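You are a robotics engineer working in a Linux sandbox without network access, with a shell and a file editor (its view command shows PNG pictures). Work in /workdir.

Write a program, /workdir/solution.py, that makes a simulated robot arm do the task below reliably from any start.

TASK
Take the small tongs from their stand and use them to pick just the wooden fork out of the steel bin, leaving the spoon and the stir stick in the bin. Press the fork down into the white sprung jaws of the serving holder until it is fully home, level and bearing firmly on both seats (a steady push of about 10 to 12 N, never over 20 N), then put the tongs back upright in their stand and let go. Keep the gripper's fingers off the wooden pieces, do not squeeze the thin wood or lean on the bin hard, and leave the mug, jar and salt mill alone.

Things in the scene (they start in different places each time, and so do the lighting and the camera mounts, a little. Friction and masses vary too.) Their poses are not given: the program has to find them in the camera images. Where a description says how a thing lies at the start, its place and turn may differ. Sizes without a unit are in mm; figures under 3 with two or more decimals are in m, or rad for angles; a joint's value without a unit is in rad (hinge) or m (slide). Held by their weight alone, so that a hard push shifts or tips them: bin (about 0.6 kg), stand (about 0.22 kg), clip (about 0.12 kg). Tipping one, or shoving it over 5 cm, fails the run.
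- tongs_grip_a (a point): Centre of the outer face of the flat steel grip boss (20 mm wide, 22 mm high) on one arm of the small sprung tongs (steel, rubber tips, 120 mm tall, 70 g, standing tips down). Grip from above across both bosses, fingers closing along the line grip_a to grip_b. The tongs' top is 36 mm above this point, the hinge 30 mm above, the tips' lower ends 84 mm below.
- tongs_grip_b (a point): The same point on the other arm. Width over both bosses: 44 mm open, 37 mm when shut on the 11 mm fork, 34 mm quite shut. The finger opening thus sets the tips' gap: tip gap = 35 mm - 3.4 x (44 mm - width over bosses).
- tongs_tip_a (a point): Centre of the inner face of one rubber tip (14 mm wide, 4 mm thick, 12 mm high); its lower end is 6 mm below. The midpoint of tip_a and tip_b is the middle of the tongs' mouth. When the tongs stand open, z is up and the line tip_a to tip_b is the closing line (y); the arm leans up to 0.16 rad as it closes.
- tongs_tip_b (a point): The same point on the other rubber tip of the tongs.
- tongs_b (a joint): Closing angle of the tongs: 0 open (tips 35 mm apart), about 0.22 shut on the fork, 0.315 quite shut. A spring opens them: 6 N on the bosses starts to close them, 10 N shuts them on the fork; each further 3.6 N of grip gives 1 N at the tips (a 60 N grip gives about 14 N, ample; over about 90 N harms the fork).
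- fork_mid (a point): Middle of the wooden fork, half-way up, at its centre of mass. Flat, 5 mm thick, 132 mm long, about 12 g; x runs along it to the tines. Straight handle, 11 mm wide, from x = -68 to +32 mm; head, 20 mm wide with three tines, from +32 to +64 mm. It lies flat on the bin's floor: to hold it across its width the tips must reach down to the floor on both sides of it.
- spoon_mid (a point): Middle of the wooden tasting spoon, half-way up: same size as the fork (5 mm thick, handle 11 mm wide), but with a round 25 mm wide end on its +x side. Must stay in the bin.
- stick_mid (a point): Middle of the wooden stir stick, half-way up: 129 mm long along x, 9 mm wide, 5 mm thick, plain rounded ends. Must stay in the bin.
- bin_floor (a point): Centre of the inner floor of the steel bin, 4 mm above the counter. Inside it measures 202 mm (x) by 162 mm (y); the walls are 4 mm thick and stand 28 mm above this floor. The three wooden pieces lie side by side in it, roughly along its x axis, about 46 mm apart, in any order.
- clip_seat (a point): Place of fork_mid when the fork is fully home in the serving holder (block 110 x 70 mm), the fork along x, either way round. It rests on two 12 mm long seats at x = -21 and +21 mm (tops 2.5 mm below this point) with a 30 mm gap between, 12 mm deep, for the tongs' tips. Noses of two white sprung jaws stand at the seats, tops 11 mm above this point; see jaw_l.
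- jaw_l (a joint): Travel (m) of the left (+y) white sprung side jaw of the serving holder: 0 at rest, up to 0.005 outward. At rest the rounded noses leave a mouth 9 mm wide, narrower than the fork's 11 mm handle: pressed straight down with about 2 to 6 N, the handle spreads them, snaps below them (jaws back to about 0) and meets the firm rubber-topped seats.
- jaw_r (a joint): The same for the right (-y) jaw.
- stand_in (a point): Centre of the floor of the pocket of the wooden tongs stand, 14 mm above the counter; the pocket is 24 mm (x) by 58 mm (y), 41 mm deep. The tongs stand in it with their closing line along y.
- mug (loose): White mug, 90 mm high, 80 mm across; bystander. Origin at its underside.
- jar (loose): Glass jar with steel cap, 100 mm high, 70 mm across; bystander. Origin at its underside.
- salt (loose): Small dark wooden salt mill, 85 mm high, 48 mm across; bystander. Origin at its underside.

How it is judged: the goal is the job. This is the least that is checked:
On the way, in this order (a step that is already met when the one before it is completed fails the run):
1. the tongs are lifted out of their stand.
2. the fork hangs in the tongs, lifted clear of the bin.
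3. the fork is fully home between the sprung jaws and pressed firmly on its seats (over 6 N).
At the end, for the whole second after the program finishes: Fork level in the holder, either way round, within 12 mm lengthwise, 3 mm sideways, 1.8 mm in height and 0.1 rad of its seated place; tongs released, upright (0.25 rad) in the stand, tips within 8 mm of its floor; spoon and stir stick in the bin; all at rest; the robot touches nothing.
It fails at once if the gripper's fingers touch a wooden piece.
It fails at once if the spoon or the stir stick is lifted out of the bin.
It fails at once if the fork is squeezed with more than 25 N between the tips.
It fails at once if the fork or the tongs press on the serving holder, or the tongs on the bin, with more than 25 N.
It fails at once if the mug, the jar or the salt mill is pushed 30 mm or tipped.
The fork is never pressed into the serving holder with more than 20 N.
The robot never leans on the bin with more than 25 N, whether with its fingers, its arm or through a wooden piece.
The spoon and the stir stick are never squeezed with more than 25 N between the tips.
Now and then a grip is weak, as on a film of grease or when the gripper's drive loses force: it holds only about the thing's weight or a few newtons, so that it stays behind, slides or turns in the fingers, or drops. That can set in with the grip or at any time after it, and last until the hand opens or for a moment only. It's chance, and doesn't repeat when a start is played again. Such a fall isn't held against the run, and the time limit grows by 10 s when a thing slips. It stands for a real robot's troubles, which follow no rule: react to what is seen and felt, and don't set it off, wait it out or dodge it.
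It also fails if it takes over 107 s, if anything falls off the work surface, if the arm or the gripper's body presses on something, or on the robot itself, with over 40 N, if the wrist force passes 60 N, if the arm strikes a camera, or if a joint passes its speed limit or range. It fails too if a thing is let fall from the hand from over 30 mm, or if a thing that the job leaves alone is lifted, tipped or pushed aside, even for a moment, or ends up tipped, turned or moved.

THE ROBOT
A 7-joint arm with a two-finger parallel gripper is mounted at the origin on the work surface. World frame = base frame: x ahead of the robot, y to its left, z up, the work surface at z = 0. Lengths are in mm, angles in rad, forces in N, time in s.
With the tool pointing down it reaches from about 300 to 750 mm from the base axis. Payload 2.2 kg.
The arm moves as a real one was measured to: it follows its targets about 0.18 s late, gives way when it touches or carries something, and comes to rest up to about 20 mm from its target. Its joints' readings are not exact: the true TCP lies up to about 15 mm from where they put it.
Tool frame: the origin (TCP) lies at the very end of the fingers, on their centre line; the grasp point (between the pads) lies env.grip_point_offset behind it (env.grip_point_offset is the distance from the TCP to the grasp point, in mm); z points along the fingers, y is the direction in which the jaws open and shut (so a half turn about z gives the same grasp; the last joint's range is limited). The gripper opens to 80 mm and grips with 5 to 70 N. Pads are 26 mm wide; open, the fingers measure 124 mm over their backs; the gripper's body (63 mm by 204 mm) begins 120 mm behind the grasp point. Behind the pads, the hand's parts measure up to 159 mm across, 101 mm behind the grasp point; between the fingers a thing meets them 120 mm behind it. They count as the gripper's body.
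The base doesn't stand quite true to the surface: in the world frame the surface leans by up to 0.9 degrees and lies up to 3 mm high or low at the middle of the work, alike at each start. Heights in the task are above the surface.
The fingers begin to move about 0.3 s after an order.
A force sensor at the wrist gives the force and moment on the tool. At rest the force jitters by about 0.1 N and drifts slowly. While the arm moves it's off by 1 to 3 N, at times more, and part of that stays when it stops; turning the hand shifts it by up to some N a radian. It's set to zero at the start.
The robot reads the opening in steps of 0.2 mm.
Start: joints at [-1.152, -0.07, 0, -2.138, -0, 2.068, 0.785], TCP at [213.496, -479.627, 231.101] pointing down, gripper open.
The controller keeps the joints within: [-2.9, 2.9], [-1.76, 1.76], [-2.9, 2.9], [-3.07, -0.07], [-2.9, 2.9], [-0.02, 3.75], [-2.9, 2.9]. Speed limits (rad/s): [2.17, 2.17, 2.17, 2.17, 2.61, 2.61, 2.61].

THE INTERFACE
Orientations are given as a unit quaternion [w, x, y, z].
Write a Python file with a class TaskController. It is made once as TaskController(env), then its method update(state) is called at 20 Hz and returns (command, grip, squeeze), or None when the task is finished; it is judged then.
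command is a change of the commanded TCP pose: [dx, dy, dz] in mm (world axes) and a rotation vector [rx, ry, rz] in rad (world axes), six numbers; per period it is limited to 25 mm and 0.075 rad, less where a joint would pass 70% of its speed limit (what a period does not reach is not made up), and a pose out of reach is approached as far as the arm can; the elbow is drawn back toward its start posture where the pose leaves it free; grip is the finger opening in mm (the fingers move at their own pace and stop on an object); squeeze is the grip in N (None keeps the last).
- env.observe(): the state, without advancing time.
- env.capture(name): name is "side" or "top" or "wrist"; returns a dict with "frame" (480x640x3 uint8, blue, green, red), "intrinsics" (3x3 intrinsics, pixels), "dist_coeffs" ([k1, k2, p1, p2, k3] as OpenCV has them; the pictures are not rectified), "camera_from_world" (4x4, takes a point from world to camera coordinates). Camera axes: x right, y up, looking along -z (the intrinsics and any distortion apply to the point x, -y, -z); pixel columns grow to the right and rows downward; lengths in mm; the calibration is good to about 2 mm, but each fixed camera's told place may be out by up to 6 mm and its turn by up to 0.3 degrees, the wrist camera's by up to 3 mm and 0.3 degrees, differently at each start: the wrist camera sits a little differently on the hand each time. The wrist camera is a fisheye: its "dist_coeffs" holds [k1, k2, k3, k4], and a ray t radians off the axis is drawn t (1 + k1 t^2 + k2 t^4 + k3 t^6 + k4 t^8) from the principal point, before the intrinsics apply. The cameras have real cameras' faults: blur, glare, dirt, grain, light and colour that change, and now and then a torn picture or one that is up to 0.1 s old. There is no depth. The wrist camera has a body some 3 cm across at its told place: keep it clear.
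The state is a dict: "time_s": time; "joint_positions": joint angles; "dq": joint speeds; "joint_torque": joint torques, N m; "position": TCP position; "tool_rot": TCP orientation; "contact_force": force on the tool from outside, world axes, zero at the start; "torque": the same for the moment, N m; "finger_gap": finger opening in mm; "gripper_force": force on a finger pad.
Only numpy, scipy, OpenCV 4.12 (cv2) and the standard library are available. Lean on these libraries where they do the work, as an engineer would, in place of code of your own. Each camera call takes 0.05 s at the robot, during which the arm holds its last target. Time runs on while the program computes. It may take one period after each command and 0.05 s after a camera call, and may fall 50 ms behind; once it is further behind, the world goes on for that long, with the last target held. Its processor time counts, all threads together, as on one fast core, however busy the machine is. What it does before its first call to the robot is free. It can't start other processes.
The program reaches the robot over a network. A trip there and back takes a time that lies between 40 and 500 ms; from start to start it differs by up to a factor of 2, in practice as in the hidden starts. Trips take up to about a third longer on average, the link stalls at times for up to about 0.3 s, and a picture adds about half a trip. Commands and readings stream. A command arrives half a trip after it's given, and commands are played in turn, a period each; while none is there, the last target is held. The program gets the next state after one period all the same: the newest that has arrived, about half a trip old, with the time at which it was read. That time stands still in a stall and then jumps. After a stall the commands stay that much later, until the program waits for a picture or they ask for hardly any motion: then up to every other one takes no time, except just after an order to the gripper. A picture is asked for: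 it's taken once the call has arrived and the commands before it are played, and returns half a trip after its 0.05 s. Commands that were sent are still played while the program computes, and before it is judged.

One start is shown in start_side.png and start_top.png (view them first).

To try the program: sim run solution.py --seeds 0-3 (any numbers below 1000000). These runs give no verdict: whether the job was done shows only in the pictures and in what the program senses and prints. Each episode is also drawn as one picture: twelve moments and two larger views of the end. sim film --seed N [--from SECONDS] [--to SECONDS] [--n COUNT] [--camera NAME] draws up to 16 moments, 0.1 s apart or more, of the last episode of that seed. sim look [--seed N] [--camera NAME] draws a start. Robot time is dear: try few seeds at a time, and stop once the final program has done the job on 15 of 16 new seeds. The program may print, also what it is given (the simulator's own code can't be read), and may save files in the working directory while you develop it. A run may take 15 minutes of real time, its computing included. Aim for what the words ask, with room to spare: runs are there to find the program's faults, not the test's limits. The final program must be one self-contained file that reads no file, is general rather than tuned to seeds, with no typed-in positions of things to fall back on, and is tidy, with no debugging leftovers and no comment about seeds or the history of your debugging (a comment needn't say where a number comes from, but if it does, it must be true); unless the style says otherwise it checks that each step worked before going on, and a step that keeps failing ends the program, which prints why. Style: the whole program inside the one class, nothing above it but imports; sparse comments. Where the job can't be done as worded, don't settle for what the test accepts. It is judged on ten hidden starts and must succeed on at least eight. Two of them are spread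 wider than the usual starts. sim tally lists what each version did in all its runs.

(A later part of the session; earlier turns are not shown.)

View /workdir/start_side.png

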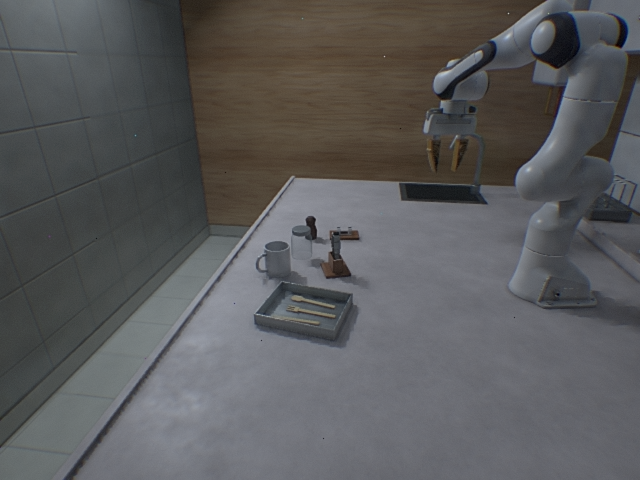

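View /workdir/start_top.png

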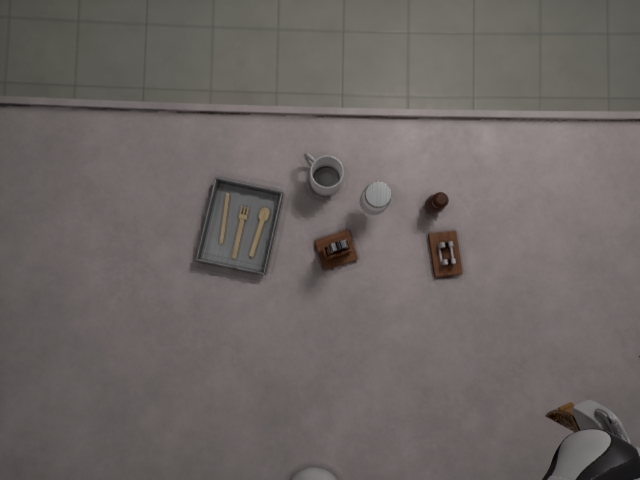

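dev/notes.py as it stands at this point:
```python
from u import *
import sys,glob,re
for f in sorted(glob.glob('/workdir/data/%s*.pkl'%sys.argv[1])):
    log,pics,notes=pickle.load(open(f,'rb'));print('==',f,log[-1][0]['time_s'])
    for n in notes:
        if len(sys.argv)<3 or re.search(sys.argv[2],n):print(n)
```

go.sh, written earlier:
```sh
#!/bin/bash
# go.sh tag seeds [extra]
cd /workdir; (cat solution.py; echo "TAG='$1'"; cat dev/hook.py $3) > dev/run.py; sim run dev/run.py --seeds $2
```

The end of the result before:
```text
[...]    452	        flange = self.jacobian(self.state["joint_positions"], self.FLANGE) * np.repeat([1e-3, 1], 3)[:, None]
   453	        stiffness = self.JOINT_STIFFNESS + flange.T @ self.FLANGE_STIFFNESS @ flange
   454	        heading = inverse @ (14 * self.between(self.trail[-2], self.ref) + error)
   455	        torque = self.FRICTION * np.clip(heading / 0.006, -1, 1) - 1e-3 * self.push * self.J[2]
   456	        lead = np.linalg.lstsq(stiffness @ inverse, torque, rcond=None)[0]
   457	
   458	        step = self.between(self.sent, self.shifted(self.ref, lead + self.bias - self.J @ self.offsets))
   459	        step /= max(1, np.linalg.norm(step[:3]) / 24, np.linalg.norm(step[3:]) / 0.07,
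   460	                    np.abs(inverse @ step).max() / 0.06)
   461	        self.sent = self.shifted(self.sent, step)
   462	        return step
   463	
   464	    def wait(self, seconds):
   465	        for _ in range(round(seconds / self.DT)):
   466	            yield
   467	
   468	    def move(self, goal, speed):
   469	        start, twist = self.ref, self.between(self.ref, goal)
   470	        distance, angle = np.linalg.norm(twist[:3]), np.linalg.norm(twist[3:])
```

```bash
cd /workdir && wc -l solution.py && sed -n 470,1100p solution.py
```

```bash
cd /workdir && cat dev/go.sh && dev/go.sh tag 400 2>&1 | tail -20; cd dev; python3 notes.py tag_ 'floor|seat|pocket|SETB|FAIL|Trace'
```

```text
878 solution.py
        distance, angle = np.linalg.norm(twist[:3]), np.linalg.norm(twist[3:])
        seconds = max(1.57 * distance / speed, 1.57 * angle, np.sqrt(distance / 200), 0.1)
        for phase in np.linspace(0, np.pi, int(seconds / self.DT) + 2)[1:]:
            self.ref = self.shifted(start, twist * (1 - np.cos(phase)) / 2)
            yield

    def settle(self, tolerance):
        """Waits for the pose; across the fingers' closing line it may be off by more."""
        yield from self.wait(0.4)
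        for _ in range(50):
            error = self.between(self.pose, self.ref)
            offset = self.pose[1].inv().apply(error[:3]) * [0.55, 1, 0.45]
            speed = np.linalg.norm(self.J[:3] @ self.state["dq"])
            if np.linalg.norm(offset) < tolerance and np.linalg.norm(error[3:]) < 0.01 * tolerance and speed < 8:
                return
            yield

    def hover(self, name, height, aside=(0, 0), speed=250, tolerance=2.0):
        """Brings the work frame level above a thing, aside of it in the thing's own axes."""
        x, y, z, yaw = self.places[name]
        yaw = self.half_turn(yaw)
        offset, twist = self.work_frame()
        turn = Rotation.from_euler("xz", [np.pi, yaw]) * twist.inv()
        yield from self.move((self.placed(np.r_[aside, height], [x, y, z, yaw]) - turn.apply(offset), turn), speed)
        if tolerance:
            yield from self.settle(tolerance)

    def rise(self, distance, speed=250):
        goal = self.pose[0][2] + distance
        self.touching, self.push = False, 0.0
        yield from self.move((np.r_[self.ref[0][:2], max(goal, self.ref[0][2])], self.ref[1]), speed)

    def stop(self):
        self.ref = np.r_[self.ref[0][:2], self.pose[0][2]], self.ref[1]
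        self.trail.extend([self.ref] * self.LAG)

    def order(self, opening):
        self.grip = opening
        yield from self.wait(0.6)
        for _ in range(30):
            if abs(self.state["finger_gap"] - opening) < 1:
                break
            yield
        yield from self.wait(0.15)

    def touch(self, name, expected, slow=7, through=np.inf):
        """Goes down until something is felt, slowly near the expected height; returns the height.

        Above the height `through`, the jaws' resistance is pushed past.
        """
        self.tare = np.mean(self.forces, axis=0)
        self.touching = True
        self.handled[name] += 1
        left = self.height(name) + self.ref[0][2] - self.pose[0][2] - expected
        while left > -15:
            step = 1.5 if left > slow else 0.4
            left -= step
            self.ref = self.ref[0] - step * self.UP, self.ref[1]
            yield
            height, force = self.height(name), self.force[2]
            if force > (8 if height > through else 3 if left > slow - 3 else 1.5):
                self.stop()
                self.push = force
                return height
        return None

    def bear(self, force, seconds):
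        for _ in range(round(seconds / self.DT)):
            self.push += 1.2 * self.DT * np.clip(force - self.force[2], -10, 5)
            yield

    def unload(self):
        while self.push > 0:
            self.push = max(self.push - 1.2, 0)
            yield
        self.stop()

    # ---- Vision ----

    def picture(self, camera="wrist"):
        shot = self.env.capture(camera)
        self.read(self.env.observe())
        return self.develop(shot, camera == "wrist")

    def develop(self, shot, on_hand):
        image = cv2.GaussianBlur(shot["frame"], (0, 0), 0.8).astype(np.float32)
        b, g, r = cv2.split(image / np.median(image[:280:8, ::8].reshape(-1, 3), axis=0).clip(1))
        view = SimpleNamespace(
            K=np.array(shot["intrinsics"], float), D=np.array(shot["dist_coeffs"], float), on_hand=on_hand,
            T=np.diag([1.0, -1, -1, 1]) @ shot["camera_from_world"], clear=np.ones(b.shape, np.uint8),
            red=r - g, brown=r - b, yellow=1.4 * g - b - 0.4 * r, light=(b + g + r) / 3)
        view.wood = view.yellow + 0.08 * view.light  # keeps shadows from passing for edges
        if on_hand:
            # The hand may have crept on since: take its pose from the picture's own.
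            if self.camera_from_tool is None:
                self.camera_from_tool = view.T @ self.matrix(self.told)
            hand = np.linalg.inv(view.T) @ self.camera_from_tool
            self.pose = self.shifted((hand[:3, 3], Rotation.from_matrix(hand[:3, :3])), self.J @ self.offsets)
            view.T = (self.camera_from_tool @ self.matrix((self.mount, Rotation.identity()))
                      @ np.linalg.inv(self.matrix(self.pose)))
            half = self.state["finger_gap"] / 2
            self.cover_pair(view, self.pose, [(14, half - 1, 1), (14, half + 3, 1), (14, half + 26, -45),
                                              (14, half + 32, -100), (14, half - 1, -100)])
        if on_hand and self.tongs is not None:
            origin, turn = self.tongs_frame(self.tongs)
            frame, tip = (self.pose[0] + self.pose[1].apply(origin), self.pose[1] * turn), self.mouth() / 2
            self.cover_pair(view, frame, [(7, tip + 0.5, 84), (7, tip + 6, 84), (10, half, 0), (10, half - 8, 0)])
            self.cover_pair(view, frame, [(11, 0, -36), (11, 18, -33), (11, 18, -26), (11, 0, -24)])
        return view

    @staticmethod
    def matrix(pose):
        return np.block([[pose[1].as_matrix(), pose[0][:, None]], [0, 0, 0, 1]])

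    @staticmethod
    def placed(points, place):
        c, s = np.cos(place[3]), np.sin(place[3])
        return points @ np.array([[c, s, 0], [-s, c, 0], [0, 0, 1]]) + place[:3]

    @staticmethod
    def project(view, points):
        p = points.reshape(1, -1, 3) @ view.T[:3, :3].T + view.T[:3, 3]
        if view.on_hand:
            pixels = cv2.fisheye.distortPoints(p[..., :2] / p[..., 2:], view.K, view.D)
        else:
            pixels = cv2.projectPoints(p, np.zeros(3), np.zeros(3), view.K, view.D)[0]
        return pixels.reshape(*points.shape[:-1], 2)

    @staticmethod
    def sample(image, pixels):
        return cv2.remap(image, pixels.astype(np.float32), None, cv2.INTER_LINEAR)

    def cover(self, view, points):
        hull = cv2.convexHull(self.project(view, points).round().astype(np.int32))
        cv2.fillConvexPoly(view.clear, hull, 0)
        cv2.polylines(view.clear, [hull], True, 0, 5)

    def cover_box(self, view, place, *ranges):
        self.cover(view, self.placed(np.array(list(product(*ranges)), float), place))

    def cover_pair(self, view, frame, corners):
        """Masks a part given by its front corners, and its mirror image."""
        for side in (-1, 1):
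            points = np.vstack([np.multiply(corners, [face, side, 1]) for face in (-1, 1)])
            self.cover(view, frame[0] + frame[1].apply(points))

    @staticmethod
    def edge_points(segments, spacing):
        """Pairs (point, point just ahead) along the segments, with the thing on their left."""
        pairs = []
        for a, b in np.array(segments, float):
            length = np.linalg.norm(b - a)
            along = np.linspace(1.5, length - 1.5, max(2, int(length / spacing)))[:, None, None] + [[0], [0.1]]
            pairs.append(a + along * (b - a) / length)
        return np.vstack(pairs)

    def normals(self, view, pairs):
        pixels = self.project(view, pairs)
        ahead = pixels[..., 1, :] - pixels[..., 0, :]
        return pixels[..., 0, :], ahead[..., ::-1] * [-1, 1] / np.linalg.norm(ahead, axis=-1, keepdims=True)

    def contrast(self, view, image, edges, soft):
        """Mean contrast across each set of edges, single points counting for at most `soft`."""
        pixels, out = self.normals(view, edges)
        drop = self.sample(image, pixels - 1.5 * out) - self.sample(image, pixels + 1.5 * out)
        return soft * np.tanh(drop / soft).mean(axis=1)

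    def fit(self, view, image, model, start, prior, spread, spans):
        """Fits model(x)'s edges to the image; returns x and the share of visible edge that agrees."""
        x = np.array(start, float)
        for span in spans:
            pixels, out = self.normals(view, model(x))
            steps = np.arange(-span - 1, span + 1.1, 0.5)
            grid = pixels[:, None] + steps[:, None] * out[:, None]
            along = out[:, None, ::-1] * [1, -1]
            profile = np.mean([self.sample(image, grid + k * along) for k in (-2, 0, 2)], axis=0)
            drop = profile[:, :-4] - profile[:, 4:]
            peak = drop.argmax(axis=1).clip(1, drop.shape[1] - 2)
            a, b, c = (drop[np.arange(len(drop)), peak + k] for k in (-1, 0, 1))
            shift = steps[peak + 2] + 0.5 * np.clip((a - c) / np.minimum(2 * (a - 2 * b + c), -1e-9), -1, 1)
            visible = self.sample(view.clear, pixels[None])[0] > 0
            if visible.sum() < 12:
                return x, 0.0
            use = visible & (b > max(0.3 * np.median(b[visible]), 0.01))
            found = pixels + shift[:, None] * out

            def misfit(x):
                return ((self.project(view, model(x)[use, 0]) - found[use]) * out[use]).sum(axis=1)

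            def cost(change):
                trial = x + change * spread
                return np.r_[np.arcsinh(misfit(trial) * 3 / span) * span / 3, (trial - prior) / spread]

            if use.sum() < 8:
                return x, 0.0
            x = x + spread * least_squares(cost, np.zeros(len(x)), xtol=1e-3, ftol=1e-3, max_nfev=8).x
        return x, np.sum(np.abs(misfit(x)) < 1) / visible.sum()

    def calibrate_mount(self):
        """Finds the wrist camera's shift on the hand from the outline of the open fingers."""
        view = self.picture()
        view.clear[:] = 1
        half = self.state["finger_gap"] / 2 - 0.4
        right = np.array([[(13, half + 17, -35), (13, half + 0.4, -2)], [(12, half, 0), (-12, half, 0)],
                          [(-13, half, -2), (-13.2, half, -45)]])
        edges = self.edge_points(np.vstack([right, right[:, ::-1] * [1, -1, 1]]), 2.5)
        turn, image = self.pose[1].as_matrix(), view.brown - 0.3 * view.light

        def model(shift):
            return (edges + shift) @ turn.T + self.pose[0]

        starts = np.array(list(product(np.arange(-4, 4.1, 0.5), np.arange(-5, 4.1, 0.5), [0])))
        start = starts[self.contrast(view, image, model(starts[:, None, None]), 0.1).argmax()]
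        shift, share = self.fit(view, image, model, start, np.zeros(3), np.array([2, 2, 0.3]), (3, 2))
        if share > 0.4:
            self.mount = shift

    def overhead(self, view, image, centre, reach, pitch):
        """The image as a map of a level plane: x along the columns, y along the rows."""
        xs, ys = (centre[k] + np.arange(-reach[k], reach[k], pitch) for k in (0, 1))
        pixels = self.project(view, np.dstack([*np.meshgrid(xs, ys), np.full((len(ys), len(xs)), centre[2])]))
        return self.sample(image * view.clear, pixels), xs, ys

    def template(self, name, yaw, pitch, radius):
        span = np.arange(-radius, radius + 1) * pitch
        u, v = np.meshgrid(span, span)
        x, y = np.cos(yaw) * u + np.sin(yaw) * v, np.cos(yaw) * v - np.sin(yaw) * u
        paint, mask = np.zeros(u.shape), np.zeros(u.shape, bool)
        for x0, x1, y0, y1, colour in self.SHAPES[name]:
            inside = np.minimum(np.minimum(x - x0, x1 - x), np.minimum(y - y0, y1 - y))
            paint += np.clip(inside / pitch + 0.5, 0, 1) * (colour - paint)
            mask |= inside > -9
        return paint.astype(np.float32), mask.astype(np.float32)

    def search(self, view, name, guess, reach, pitch, swing):
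        """Template search about a guess; yields places and their correlation, the best first."""
        radius = int(78 / pitch)
        image = view.yellow if name == "fork" else view.red
        centre = np.array(guess[:3]) + (5 if name == "fork" else 10) * self.UP
        plane, xs, ys = self.overhead(view, image, centre, np.add(reach, radius * pitch), pitch)
        count = int(min(swing, np.pi / 2) / 0.09)
        yaws = guess[3] + 0.09 * np.arange(-count, count + 1)
        if name == "fork":
            yaws = np.r_[yaws, yaws + np.pi]
        scores = []
        for yaw in yaws:
            paint, mask = self.template(name, yaw, pitch, radius)
            kernel, area = mask * (paint - paint[mask > 0].mean()), mask.sum()
            match, total, power = (cv2.matchTemplate(a, b, cv2.TM_CCORR)
                                   for a, b in ((plane, kernel), (plane, mask), (plane * plane, mask)))
            scores.append(match / np.sqrt(np.maximum(power - total ** 2 / area, 0) + 2e-5 * area)
                          / np.linalg.norm(kernel))
        best, which = np.max(scores, axis=0), np.argmax(scores, axis=0)
        for _ in range(4):
            _, score, _, (i, j) = cv2.minMaxLoc(best)
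            yaw = yaws[which[j, i]]
            yield np.array([xs[i + radius], ys[j + radius], guess[2], yaw]), score
            cv2.ellipse(best, ((i, j), (160 / pitch, 28 / pitch), np.degrees(yaw)), -1, -1)

    def fork_likeness(self, view, place):
        """By how much the head at a place looks more like the fork's than the others'."""
        x, y = np.meshgrid(np.arange(22, 71), np.arange(-16, 17))
        pixels = self.project(view, self.placed(np.dstack([x, y, np.full(x.shape, 4)]), place))
        patch = self.sample(view.wood, pixels).ravel()
        fork, spoon, stick = (np.corrcoef(patch, self.template(name, 0, 1, 70)[0][y + 70, x + 70].ravel())[0, 1]
                              for name in ("fork", "spoon", "stick"))
        return fork - max(spoon, stick, 0.6)

    def outline(self, view, name, place):
        """Silhouette edges: a side turned to the camera ends at its foot, any other at its top."""
        eye = np.linalg.inv(view.T)[:3, 3] - place[:3]
        eye = self.placed(eye, np.array([0, 0, 0, -place[3]]))[:2]
        if name == "fork":
            corners, foot, top = np.array(self.FORK_OUTLINE), 0.5, 5.0
        else:
            a, b, top = self.BLOCKS[name]
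            corners, foot = np.array([(a, -b), (a, b), (-a, b), (-a, -b)]), 2.0
        segments = []
        for p, q in zip(corners, np.roll(corners, -1, axis=0)):
            z = foot if (eye - p) @ [q[1] - p[1], p[0] - q[0]] > 0 else top
            segments.append([(*p, z), (*q, z)])
        return self.edge_points(segments, 3.0)

    def refine(self, view, name, guess, depth):
        """Edge fit of a thing's place; `depth` is how loosely its height is known."""
        edges = self.outline(view, name, guess)
        view = SimpleNamespace(**{**vars(view), "clear": view.clear.copy()})
        if name == "stand":
            column = [(0, 0, 0)] + list(product((-17, 17), (-34, 34), [self.POCKET_RIM]))
            if self.tongs is None:
                column += list(product((-12, 12), (-24, 24), [135]))
            self.cover(view, self.placed(np.array(column, float), guess))
        elif name == "holder" and self.fork is not None:
            self.cover_box(view, self.carried_place(), (-69, 65), (-10, 10), (0, 5))
        image = view.wood if name == "fork" else view.brown
        return self.fit(view, image, lambda x: self.placed(edges, x), guess, guess,
                        np.array([10, 10, depth, 0.2]), (8, 4, 2))

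    def dark_edges(self, part):
        """Outline of the hinge or of the rubber tips seen from the front, in the tongs' frame."""
        if part == self.HINGE:
            arc = [(-9.7, 5.8 * np.sin(a), -30 - 5.8 * np.cos(a)) for a in np.linspace(0, np.pi / 2, 3)]
            right = [arc[:2], arc[1:], ((-10, 5.8, -30), (8, 5.8, -31)), ((10, 5, -31), (10, 0, -31))]
        else:
            y = self.mouth() / 2
            right = [((7, y + 4, 84), (7, y - 0.5, 84)), ((7, y, 84), (-7, y, 78)),
                     ((-7, y - 0.5, 73), (-7, y + 3.5, 73)), ((-7, y + 3, 73), (7, y + 4, 82))]
        right = np.array(right)
        return self.edge_points(np.vstack([right, right[:, ::-1] * [1, -1, 1]]), 3.0)

    def spot(self, view, edges, axes, reach):
        """Shift along two axes at which a dark, colourless part is seen, or None; no shift is favoured."""
        image = -np.log(view.light + 0.08) - 0.7 * np.maximum(view.brown, 0) / (view.light + 0.08)
        shifts = np.array(list(product(*(np.arange(-r, r + 0.1, 0.5) for r in reach))))
        scores = self.contrast(view, image, edges + (shifts @ axes)[:, None, None], 0.5)
        best = (scores * (1 + 0.25 * np.exp(-(shifts[:, 0] / 4) ** 2))).argmax()
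        return shifts[best] if scores[best] > 0.12 else None

    def spot_held(self, view, part, reach):
        origin, turn = self.tongs_frame(self.tongs)
        axes = self.pose[1].as_matrix().T
        edges = (self.dark_edges(part) @ turn.as_matrix().T + origin) @ axes + self.pose[0]
        shift = self.spot(view, edges, axes[:2], (reach, 4))
        return np.zeros(2) if shift is None else shift

    def standing_tongs(self, view):
        """How far the tongs' hinge is from the stand's middle, in the stand's axes."""
        place = np.r_[self.places["stand"][:3], self.half_turn(self.places["stand"][3])]
        edges = self.dark_edges(self.HINGE) * [1, -1, -1] + (self.POCKET_FLOOR + self.BOSS_TO_TIPS) * self.UP
        axes = self.placed(np.eye(3), place * [0, 0, 0, 1])[:2]
        shift = self.spot(view, self.placed(edges, place), axes, (24, 13))
        if shift is None:
            raise self.Failure("the tongs are not standing in their stand")
        return shift

    def identify(self, view, name, guess, reach, swing):
        """The place of a thing anywhere within reach of a guess, or None."""
        found = []
        for place, score in self.search(view, name, guess, (reach, reach), 2.0, swing):
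            if score < 0.35:
                break
            for turn in (0, np.pi) if name == "fork" else (0,):
                fitted, share = self.refine(view, name, place + [0, 0, 0, turn], 4.0)
                if share > 0.55 and name != "fork":
                    return fitted
                if share > 0.4 and name == "fork":
                    found.append((self.fork_likeness(view, fitted), fitted))
                    if found[-1][0] > 0.08:
                        return fitted
        likeness, place = max(found, key=lambda item: item[0], default=(0, None))
        return place if likeness > 0.01 else None

    def find(self, name, height, reach, speed=250):
        """Looks for a roughly known thing, from several sides if the lens or the light is poor."""
        for aside in ((-40, 0), (-70, 35), (-70, -35), (-10, 0)):
            yield from self.hover(name, height, aside, speed, tolerance=15)
            view = self.picture()
            strayed = name == "fork" and self.fork_strayed
            place = self.identify(view, name, self.places[name], reach, np.pi if strayed else 0.35)
            if place is not None:
                self.record(name, view, place)
                return view
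        raise self.Failure(f"cannot find the {name}")

    def locate(self, name):
        """Brings a thing's place up to date from where the hand is; returns the view."""
        for _ in range(2):
            view = self.picture()
            place, share = self.refine(view, name, self.places[name], 0.05 if name == "fork" else 4.0)
            if share > 0.5:
                self.record(name, view, place)
                break
            yield
        return view

    def record(self, name, view, place):
        """Takes a thing's new place: its line of sight from this view, its height from all that is known."""
        ray = place[:3] - np.linalg.inv(view.T)[:3, 3]
        ray /= np.linalg.norm(ray)
        if name != "fork":
            place = self.adjust(name, view, place, ray)
        self.places[name] = place + np.r_[ray, 0] * (self.places[name][2] - place[2]) / ray[2]

    def adjust(self, name, view, place, ray):
        """Solves anew for the joints' offsets and the blocks' places; returns the corrected sighting."""
        axes, origins = self.kinematics(self.state["joint_positions"])
        lever = np.cross(axes, place[:3] - origins).T
        weight = np.eye(3) / 0.6 - np.outer(ray, ray) * (1 / 0.6 - 1 / 3.0)
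        self.sightings.append(((name, self.handled[name]), place[:3] - lever @ self.offsets, lever, weight))
        marks = sorted({sighting[0] for sighting in self.sightings})
        size = 7 + 3 * len(marks)
        heights = np.eye(size)[9::3]
        rows = [np.eye(7, size) / 0.012, heights / 8, np.diff(heights, axis=0) / 2]
        values = [np.zeros(sum(map(len, rows)))]
        for mark, point, arm, trust in self.sightings:
            row = np.eye(3, size, 7 + 3 * marks.index(mark))
            row[:, :7] = -arm
            rows.append(trust @ row)
            values.append(trust @ point)
        solution = np.linalg.lstsq(np.vstack(rows), np.hstack(values), rcond=None)[0]

        change, self.offsets = solution[:7] - self.offsets, solution[:7]
        twist, before = self.J @ change, self.matrix(self.pose)
        self.pose, self.ref = self.shifted(self.pose, twist), self.shifted(self.ref, twist)
        self.trail.extend([self.shifted(pose, twist) for pose in self.trail])
        view.T = view.T @ before @ np.linalg.inv(self.matrix(self.pose))
        for (seen, _), point in zip(marks, solution[7:].reshape(-1, 3)):
            self.places[seen][:3] = point
        return place + np.r_[lever @ change, twist[5]]
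```

```text
#!/bin/bash
# go.sh tag seeds [extra]
cd /workdir; (cat dev/noted.py; echo "TAG='$1'"; cat dev/hook.py $3) > dev/run.py; sim run dev/run.py --seeds $2
seed 400: ran (49.67 s, 0.53 s of it while the program computed)
  peaks (forces smoothed over 0.04 s; joint_speed as a share of its limit): {'wrist_N': 10.92, 'joint_speed': 0.35}
  printed:
    Done: fork pressed home with 11.6 N, tongs back in their stand.
    data/tag_180048.pkl
seed 400 drawn, picture: /workdir/pics/film_45_400.png
1 run
== /workdir/data/tag_180048.pkl 48.1333
 19.4 #6 floor 0.09
 34.9 #9 seat 24.03
 37.9 #10 seated [ 0.24  0.43 24.37] 0.93
 44.5 #11 pocket 15.37
```

```bash
cd /workdir && sed -n 1,470p solution.py
```

View /workdir/pics/film_45_400.png

```text
from collections import Counter, deque
from contextlib import suppress
from itertools import product
from types import SimpleNamespace

import cv2
import numpy as np
from scipy.optimize import least_squares
from scipy.spatial.transform import Rotation


class TaskController:
    """Moves the fork from the bin into the serving holder with the tongs.

    The plan is a generator that runs one step per period and sets a reference pose, which a
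    friction-compensating servo follows. A thing's place is [x, y, z of its underside, yaw].
    """

    class Failure(Exception):
        """The job cannot go on."""

    class Setback(Exception):
        """A step went wrong and can be made good."""

    DT = 0.05
    UP = np.array([0.0, 0.0, 1.0])

    # Arm: modified DH rows (a, d, alpha), and the impedance and friction it shows.
    DH = [(0, 333, 0), (0, 0, -np.pi / 2), (0, 316, np.pi / 2), (82.5, 0, np.pi / 2),
          (-82.5, 384, -np.pi / 2), (0, 0, np.pi / 2), (88, 0, np.pi / 2)]
    FLANGE, TCP = 107.0, 312.3
    JOINT_STIFFNESS = np.diag([40.0, 30, 50, 25, 35, 25, 10])
    FLANGE_STIFFNESS = np.diag([400.0, 400, 400, 15, 15, 15])
    FRICTION = 0.9 * np.array([0.8, 1.1, 0.7, 1.0, 0.83, 0.53, 0.5])
    WORKSPACE = (525, 0, 0, 0), (270, 520)  # middle and half size of what the arm can reach
    LAG = 9  # periods from a reference to its reading

    # Plan views as boxes (x0, x1, y0, y1, colour), painted in order.
    SHAPES = {
        "holder": [(-55, 55, -35, 35, 1), (-28, 28, -16, 16, 0), (-15, 15, -11, 11, 0.7)],
        "stand": [(-40, 40, -45, 45, 1), (-12, 12, -27, 27, 0.2)],
        "fork": [(-68, 32, -5.5, 5.5, 1), (32, 64, -10, 10, 1), (44, 64, 2, 6, 0), (44, 64, -6, -2, 0)],
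        "spoon": [(-68, 32, -5.5, 5.5, 1), (32, 64, -7, 7, 1), (36, 60, -12, 12, 1)],
        "stick": [(-68, 64, -4.5, 4.5, 1)],
    }
    BLOCKS = {"holder": (54.5, 34.5, 9.5), "stand": (39.0, 43.9, 12.5)}  # half length, half width, height
    FORK_OUTLINE = [(-68, -5.5), (32, -5.5), (32, -10), (64, -10), (64, 10), (32, 10), (32, 5.5), (-68, 5.5)]
    BIN_FLOOR, SEAT, POCKET_FLOOR, POCKET_RIM = 4.0, 24.0, 14.0, 55.0
    BOSS_TO_TIPS = 84.0
    HINGE, TIPS = (0, 0, -31), (0, 0, 79)  # in the tongs' frame: from the bosses toward the tips
    OPEN, EASE, HOLD, LET_GO, SHUT = 80.0, 42.2, 41.0, 39.8, 26.0
    GENTLE, FIRM, PRESS = 18.0, 66.0, 11.0
    CLEAR, HIGH = 78.0, 118.0  # heights that clear the stand, and the bystanders too

    def __init__(self, env):
        self.env = env
        self.plan = self.run()
        self.state = None
        self.grip, self.squeeze = self.OPEN, self.GENTLE
        self.offsets = np.zeros(7)  # true joint angles less their readings
        self.mount = np.zeros(3)  # shift of the wrist camera on the hand
        self.camera_from_tool = None
        self.sightings = []
        self.handled = Counter()  # a thing that was touched may have moved: it counts as a new landmark
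        self.places = {}
        self.bias = np.array([0.0, 0, 4, 0, 0, 0])  # the arm sags
        self.push = 0.0
        self.touching = False
        self.tare = np.zeros(3)
        self.forces = deque(maxlen=6)
        self.tongs = None  # in the hand: x, y, z from the grasp point, roll, pitch
        self.fork = None  # in the tongs: position in the tool frame, and yaw from the hand's
        self.stage = "lying"  # of the fork; then "in holder", then "home"
        self.fork_strayed = False
        self.pressed_with = 0.0
        self.alarm = 0

    def update(self, state):
        first = self.state is None
        self.read(state)
        if first:
            self.ref = self.sent = self.pose
            self.trail = deque([self.pose] * (self.LAG + 1), maxlen=self.LAG + 1)
        try:
            trouble = self.watch()
            if trouble:
                self.plan.throw(self.Setback(trouble))
            else:
                next(self.plan)
        except StopIteration:
            return None
        return self.servo(), self.grip, self.squeeze

    # ---- The job ----

    def run(self):
        try:
            self.calibrate_mount()
            yield from self.survey()
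            for attempt in range(6):
                try:
                    if attempt:
                        yield from self.recover()
                    yield from self.do_job()
                    print(f"Done: fork pressed home with {self.pressed_with:.1f} N, tongs back in their stand.")
                    return
                except self.Setback as reason:
                    print(f"At {self.state['time_s']:.0f} s {reason}.")
            raise self.Failure("too many setbacks")
        except self.Failure as reason:
            print(f"Stopped: {reason}.")
            if self.tongs is not None:
                with suppress(self.Setback, self.Failure):
                    yield from self.recover()

    def do_job(self):
        if self.stage != "home" and self.tongs is None:
            yield from self.take_tongs()
        if self.stage == "lying":
            yield from self.pick_fork()
            yield from self.seat_fork()
        elif self.stage == "in holder":
            yield from self.press_from_above()
        if self.tongs is not None:
            yield from self.return_tongs()
        else:
            self.standing_tongs((yield from self.look_at_stand()))
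        yield from self.rise(50, 150)
        yield from self.wait(0.4)

    def recover(self):
        """Frees the tongs and stands them in their stand, so that they can be gripped afresh."""
        supported = self.touching
        yield from self.unload()
        if self.fork is not None:
            if self.pinching() and not supported:
                yield from self.rise(self.HIGH - self.height("fork"))
                yield from self.hover("fork", self.HIGH, tolerance=None)
                yield from self.hover("fork", 25, tolerance=3)
                yield from self.touch("fork", 0, slow=15)
            self.places["fork"] = self.carried_place()
            if self.in_holder(self.places["fork"]):
                self.stage = "in holder"
            self.fork, self.fork_strayed = None, True
        if self.tongs is None or self.hand_empty():
            self.tongs = None
            yield from self.order(self.OPEN)
            yield from self.rise(155 - self.height("stand"))
            return
        if self.grip == self.SHUT:
            yield from self.order(self.LET_GO)
        yield from self.rise(self.CLEAR + 15 - self.height("stand"), 90)
        yield from self.return_tongs()

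    def survey(self):
        """Rough places; for the fork, any of the wooden pieces will do."""
        scores = dict.fromkeys(("holder", "stand", "fork"), 0.0)
        for camera in ("top", "top", "wrist"):
            if camera == "wrist":
                yield from self.move((np.array([450.0, 0, 420]), Rotation.from_euler("x", np.pi)), 300)
                yield from self.settle(10)
            view = self.picture(camera)
            for name in scores:
                place, score = next(self.search(view, name, *self.WORKSPACE, 3.0, np.pi))
                if score > scores[name]:
                    self.places[name], scores[name] = place, score
                self.cover_box(view, self.places[name], (-40, 40), (-25, 25), [0])
            if min(scores.values()) > 0.62:
                return
        if min(scores.values()) < 0.4:
            raise self.Failure(f"cannot find the {min(scores, key=scores.get)}")

    def look_at_stand(self):
        yield from self.hover("stand", 155, tolerance=None)
        yield from self.hover("stand", 108, tolerance=3)
        return (yield from self.locate("stand"))

    def take_tongs(self):
        height = self.POCKET_FLOOR + self.BOSS_TO_TIPS - self.env.grip_point_offset
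        if not self.sightings:
            yield from self.find("stand", 180, 70, speed=350)
        shift = self.standing_tongs((yield from self.look_at_stand()))
        yield from self.hover("stand", height, shift * [0.75, 0.9], tolerance=1.2)
        self.squeeze = self.GENTLE
        self.handled["stand"] += 1
        yield from self.order(self.HOLD)
        if self.state["gripper_force"] < 4:
            raise self.Setback("the fingers got no hold on the tongs")
        self.tongs = np.zeros(5)
        yield from self.rise(25, 90)
        yield from self.settle(10)
        if self.spot_held(self.picture(), self.HINGE, 20)[0] > 6:
            yield from self.touch("stand", self.POCKET_FLOOR, slow=15)
            self.tongs = None
            raise self.Setback("the tongs slid in the fingers as they were lifted")
        yield from self.rise(self.CLEAR - self.height("stand"), 110)
        yield from self.wait(0.15)

    def pick_fork(self):
        self.places["fork"][2] = self.places["stand"][2] + self.BIN_FLOOR
        view = yield from self.find("fork", self.HIGH if self.fork_strayed else self.CLEAR, 130)
        self.check_tongs(view, fresh=True)
        yield from self.hover("fork", 55, tolerance=None)
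        yield from self.hover("fork", 20, tolerance=2.5)
        self.check_tongs((yield from self.locate("fork")))
        yield from self.hover("fork", 13, tolerance=1.5)
        height = yield from self.touch("fork", 0, slow=9)
        if height is None or height > 9:
            raise self.Setback("the tips did not find the floor beside the fork")
        self.grip, self.squeeze = self.SHUT, self.GENTLE
        yield from self.bear(1.5, 0.4)
        self.squeeze = self.FIRM
        for _ in range(40):
            yield from self.bear(1.5, self.DT)
            if self.state["gripper_force"] > 0.9 * self.FIRM:
                break
        else:
            raise self.Setback("the grip stayed weak")
        if not self.pinching():
            raise self.Setback("the tongs did not shut on the fork")
        self.carry(self.places["fork"])
        # The tips centre and square the handle, and reach a little lower when shut.
        self.fork[1:] = self.tips()[1], self.tips()[2] + 1, self.fork[3] - self.half_turn(self.fork[3])
        yield from self.rise(self.HIGH, 150)
        yield from self.settle(10)
        view = self.picture()
        self.check_tongs(view)
        place, share = self.refine(view, "fork", self.carried_place(), 0.05)
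        if share > 0.6:
            self.carry(place)

    def seat_fork(self):
        view = yield from self.find("holder", self.HIGH, 70)
        self.check_tongs(view)
        yield from self.hover("holder", self.CLEAR, tolerance=None)
        yield from self.hover("holder", self.SEAT + 25, tolerance=2)
        self.check_tongs((yield from self.locate("holder")))
        yield from self.hover("holder", self.SEAT + 18, tolerance=1)
        yield from self.press(self.SEAT)
        self.fork = None
        yield from self.leave_holder()

    def press_from_above(self):
        """For a fork that was left in the holder unpressed: pushes on it with the shut tips."""
        view = yield from self.find("holder", self.CLEAR, 50)
        self.check_tongs(view, fresh=True)
        if not self.seen_in_holder(view, 4.0):
            raise self.fork_missing()
        self.grip, self.squeeze = self.SHUT, self.FIRM
        yield from self.hover("holder", self.SEAT + 30, tolerance=2)
        self.check_tongs((yield from self.locate("holder")))
        yield from self.hover("holder", self.SEAT + 23, tolerance=1)
        yield from self.press(self.SEAT + 5)
        yield from self.leave_holder()

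    def press(self, home):
        """Pushes the fork through the jaws and holds it steadily on its seats."""
        height = yield from self.touch("holder", home, slow=18, through=home + 6)
        if height is None:
            raise self.Setback("the push met no resistance")
        steady, lowest = 0, home - 10
        for _ in range(round(7 / self.DT)):
            height, force = self.height("holder"), self.force[2]
            if height < home + 6 and force > 3:
                lowest = max(lowest, height - 6)
            if height < lowest:
                raise self.Setback("the grip gave way under the push")
            self.ref = np.r_[self.ref[0][:2], min(self.ref[0][2], self.pose[0][2] + 1)], self.ref[1]
            self.push = min(self.push + self.DT * min(1.3 * (self.PRESS - force), 7), 15)
            steady = steady + 1 if abs(force - self.PRESS) < 1 else 0
            if steady * self.DT >= 1.2:
                self.pressed_with = force
                if height > home + 7:
                    raise self.Setback("the fork does not pass the jaws")
                yield from self.unload()
                return
            yield
        raise self.Setback("the push did not come to bear")

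    def leave_holder(self):
        self.stage = "in holder"
        yield from self.order(self.LET_GO)
        yield from self.rise(self.CLEAR - self.height("holder"), 110)
        yield from self.settle(10)
        if not self.seen_in_holder(self.picture(), 1.0):
            yield from self.hover("holder", self.CLEAR, (-50, 25), tolerance=10)
            if not self.seen_in_holder(self.picture(), 1.0):
                raise self.fork_missing()
        self.stage = "home"

    def fork_missing(self):
        self.stage, self.fork_strayed, self.places["fork"] = "lying", True, self.places["holder"].copy()
        return self.Setback("the fork is not seen in the holder")

    def seen_in_holder(self, view, depth):
        holder, share = self.refine(view, "holder", self.places["holder"], 0.5)
        if share > 0.5:
            self.places["holder"] = holder
        for seat in (-21, 21):
            self.cover_box(view, self.places["holder"], (seat - 6, seat + 6), (-10, 10), (24, 34))
        place, share = max((self.refine(view, "fork", self.places["holder"] + [0, 0, self.SEAT, turn], depth)
                            for turn in (0, np.pi)), key=lambda result: result[1])
        return (share > 0.55 or self.fork_likeness(view, place) > 0.05) and self.in_holder(place)

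    def in_holder(self, place):
        holder = self.places["holder"]
        x, y, _ = self.placed(place[:3] - holder[:3], [0, 0, 0, -holder[3]])
        return abs(x) < 10 and abs(y) < 3 and abs(self.half_turn(place[3] - holder[3])) < 0.08

    def return_tongs(self):
        yield from self.hover("stand", self.CLEAR + 8, (-30, 0), tolerance=6)
        self.follow_tongs((yield from self.locate("stand")))
        yield from self.hover("stand", self.POCKET_RIM + 14, tolerance=2)
        self.grip = self.EASE
        height = yield from self.touch("stand", self.POCKET_FLOOR)
        if height is not None and height > self.POCKET_FLOOR + 20:
            raise self.Setback("the tongs caught on the stand's rim")
        yield from self.unload()
        self.tongs = None
        yield from self.order(self.OPEN)
        yield from self.rise(125 - self.height("stand"), 150)
        yield from self.settle(10)
        self.standing_tongs((yield from self.locate("stand")))

    # ---- What the hand holds ----

    def mouth(self):
        """Gap between the tongs' tips; the pads give a little under load."""
        width = self.state["finger_gap"] + 0.5 + 0.038 * self.state["gripper_force"]
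        return float(np.clip(35 - 3.4 * (44 - width), 0, 35))

    def hand_empty(self):
        return self.state["gripper_force"] < 0.3 and self.state["finger_gap"] < self.grip + 0.8

    def pinching(self):
        return 5 < self.mouth() < 17

    def watch(self):
        """Says what the fingers have lost, if anything."""
        trouble = None
        if self.tongs is not None and self.hand_empty():
            trouble = "the tongs left the fingers"
        elif self.fork is not None and not self.pinching():
            trouble = "the tongs lost their hold on the fork"
        self.alarm = self.alarm + 1 if trouble else 0
        return trouble if self.alarm == 4 else None

    def tongs_frame(self, tongs):
        """Origin between the bosses and axes of the held tongs, in the tool frame."""
        return tongs[:3] - [0, 0, self.env.grip_point_offset], Rotation.from_rotvec([*tongs[3:], 0])

    def tips(self):
        origin, turn = self.tongs_frame(self.tongs)
        return origin + turn.apply([0, 0, self.BOSS_TO_TIPS])

    def work_frame(self):
        """What is being steered, in the tool frame: the TCP, the tips' ends or the fork."""
        if self.tongs is None:
            return np.zeros(3), Rotation.identity()
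        if self.fork is None:
            return self.tips(), Rotation.from_rotvec([0, self.tongs[4], 0])
        x, y, z, yaw = self.fork
        along = (x + self.tips()[0]) / 2 - 1.5 * np.cos(yaw)  # the head well clear of the jaws
        return np.array([along, y - np.tan(yaw) * (along - x), z]), Rotation.from_euler("z", -self.half_turn(yaw))

    def height(self, name):
        return (self.pose[0] + self.pose[1].apply(self.work_frame()[0]))[2] - self.places[name][2]

    def heading(self):
        x, y, _ = self.pose[1].apply([1, 0, 0])
        return np.arctan2(y, x)

    @staticmethod
    def half_turn(yaw):
        return (yaw + np.pi / 2) % np.pi - np.pi / 2

    def carry(self, place):
        self.fork = np.r_[self.pose[1].inv().apply(place[:3] - self.pose[0]), place[3] - self.heading()]

    def carried_place(self):
        return np.r_[self.pose[0] + self.pose[1].apply(self.fork[:3]), self.fork[3] + self.heading()]

    def follow_tongs(self, view, fresh=False):
        """Updates the tongs' pose in the hand; returns how far they seem to have moved."""
        parts = np.array([self.HINGE, self.TIPS], float)
        hinge = self.spot_held(view, self.HINGE, 20)
        tips = self.spot_held(view, self.TIPS, 3.5 if abs(hinge[0]) < 1.5 else 28)  # they cannot go far alone
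        shifts = np.c_[[hinge, tips], [0, 0]]

        def pixels(tongs, extra=0):
            origin, turn = self.tongs_frame(tongs)
            return self.project(view, self.pose[0] + self.pose[1].apply(origin + turn.apply(parts) + extra)).ravel()

        # Along the line of sight a shift and a slide look alike: a fresh grip is rather off centre.
        spread = np.array([1.5, 2, 1.5, 0.03, 0.1] if fresh and abs(hinge[0]) < 5 else [0.3, 2, 10, 0.03, 0.2])
        seen = pixels(self.tongs, shifts)
        change = least_squares(lambda x: np.r_[2 * (pixels(self.tongs + x * spread) - seen), x], np.zeros(5)).x
        self.tongs = self.tongs + change * spread
        return np.abs(shifts[:, 0]).max()

    def check_tongs(self, view, fresh=False):
        moved = self.follow_tongs(view, fresh)
        if (np.abs(self.tongs[[0, 2, 4]]) > [5, 6, 0.3]).any() if fresh else moved > 4:
            raise self.Setback("the tongs have slipped in the fingers")

    # ---- Motion ----

    def kinematics(self, q):
        """The joints' axes and origins; the last axis is the tool's."""
        frame, axes, origins = np.eye(4), [], []
        for (a, d, alpha), angle in zip(self.DH, q):
            ca, sa, c, s = np.cos(alpha), np.sin(alpha), np.cos(angle), np.sin(angle)
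            frame = frame @ [[c, -s, 0, a], [s * ca, c * ca, -sa, -d * sa],
                             [s * sa, c * sa, ca, d * ca], [0, 0, 0, 1]]
            axes.append(frame[:3, 2])
            origins.append(frame[:3, 3])
        return np.array(axes), np.array(origins)

    def jacobian(self, q, reach):
        axes, origins = self.kinematics(q)
        return np.vstack([np.cross(axes, origins[-1] + reach * axes[-1] - origins).T, axes.T])

    @staticmethod
    def shifted(pose, twist):
        return pose[0] + twist[:3], Rotation.from_rotvec(twist[3:]) * pose[1]

    @staticmethod
    def between(start, end):
        return np.r_[end[0] - start[0], (end[1] * start[1].inv()).as_rotvec()]

    def read(self, state):
        self.state = state
        self.J = self.jacobian(state["joint_positions"], self.TCP)
        self.told = np.array(state["position"]), Rotation.from_quat(state["tool_rot"], scalar_first=True)
        self.pose = self.shifted(self.told, self.J @ self.offsets)
        self.forces.append(np.array(state["contact_force"]))
        self.force = np.mean(list(self.forces)[-2:], axis=0) - self.tare

    def servo(self):
        """Leads the soft arm by what its friction, its sag and the wanted push need."""
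        self.trail.append(self.ref)
        error = self.between(self.pose, self.trail[0])
        if self.touching:
            error[2] = 0
        travel = self.between(self.trail[0], self.ref)
        error /= 1 + (np.linalg.norm(travel[:3]) / 12) ** 2 + (np.linalg.norm(travel[3:]) / 0.03) ** 2
        limit = np.repeat([4, 0.015], 3)
        if not self.push:
            self.bias = np.clip(self.bias + 1.3 * self.DT * np.clip(error, -limit, limit), -5 * limit, 5 * limit)

        inverse = np.linalg.pinv(self.J)
        flange = self.jacobian(self.state["joint_positions"], self.FLANGE) * np.repeat([1e-3, 1], 3)[:, None]
        stiffness = self.JOINT_STIFFNESS + flange.T @ self.FLANGE_STIFFNESS @ flange
        heading = inverse @ (14 * self.between(self.trail[-2], self.ref) + error)
        torque = self.FRICTION * np.clip(heading / 0.006, -1, 1) - 1e-3 * self.push * self.J[2]
        lead = np.linalg.lstsq(stiffness @ inverse, torque, rcond=None)[0]

        step = self.between(self.sent, self.shifted(self.ref, lead + self.bias - self.J @ self.offsets))
        step /= max(1, np.linalg.norm(step[:3]) / 24, np.linalg.norm(step[3:]) / 0.07,
                    np.abs(inverse @ step).max() / 0.06)
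        self.sent = self.shifted(self.sent, step)
        return step

    def wait(self, seconds):
        for _ in range(round(seconds / self.DT)):
            yield

    def move(self, goal, speed):
        start, twist = self.ref, self.between(self.ref, goal)
        distance, angle = np.linalg.norm(twist[:3]), np.linalg.norm(twist[3:])
```

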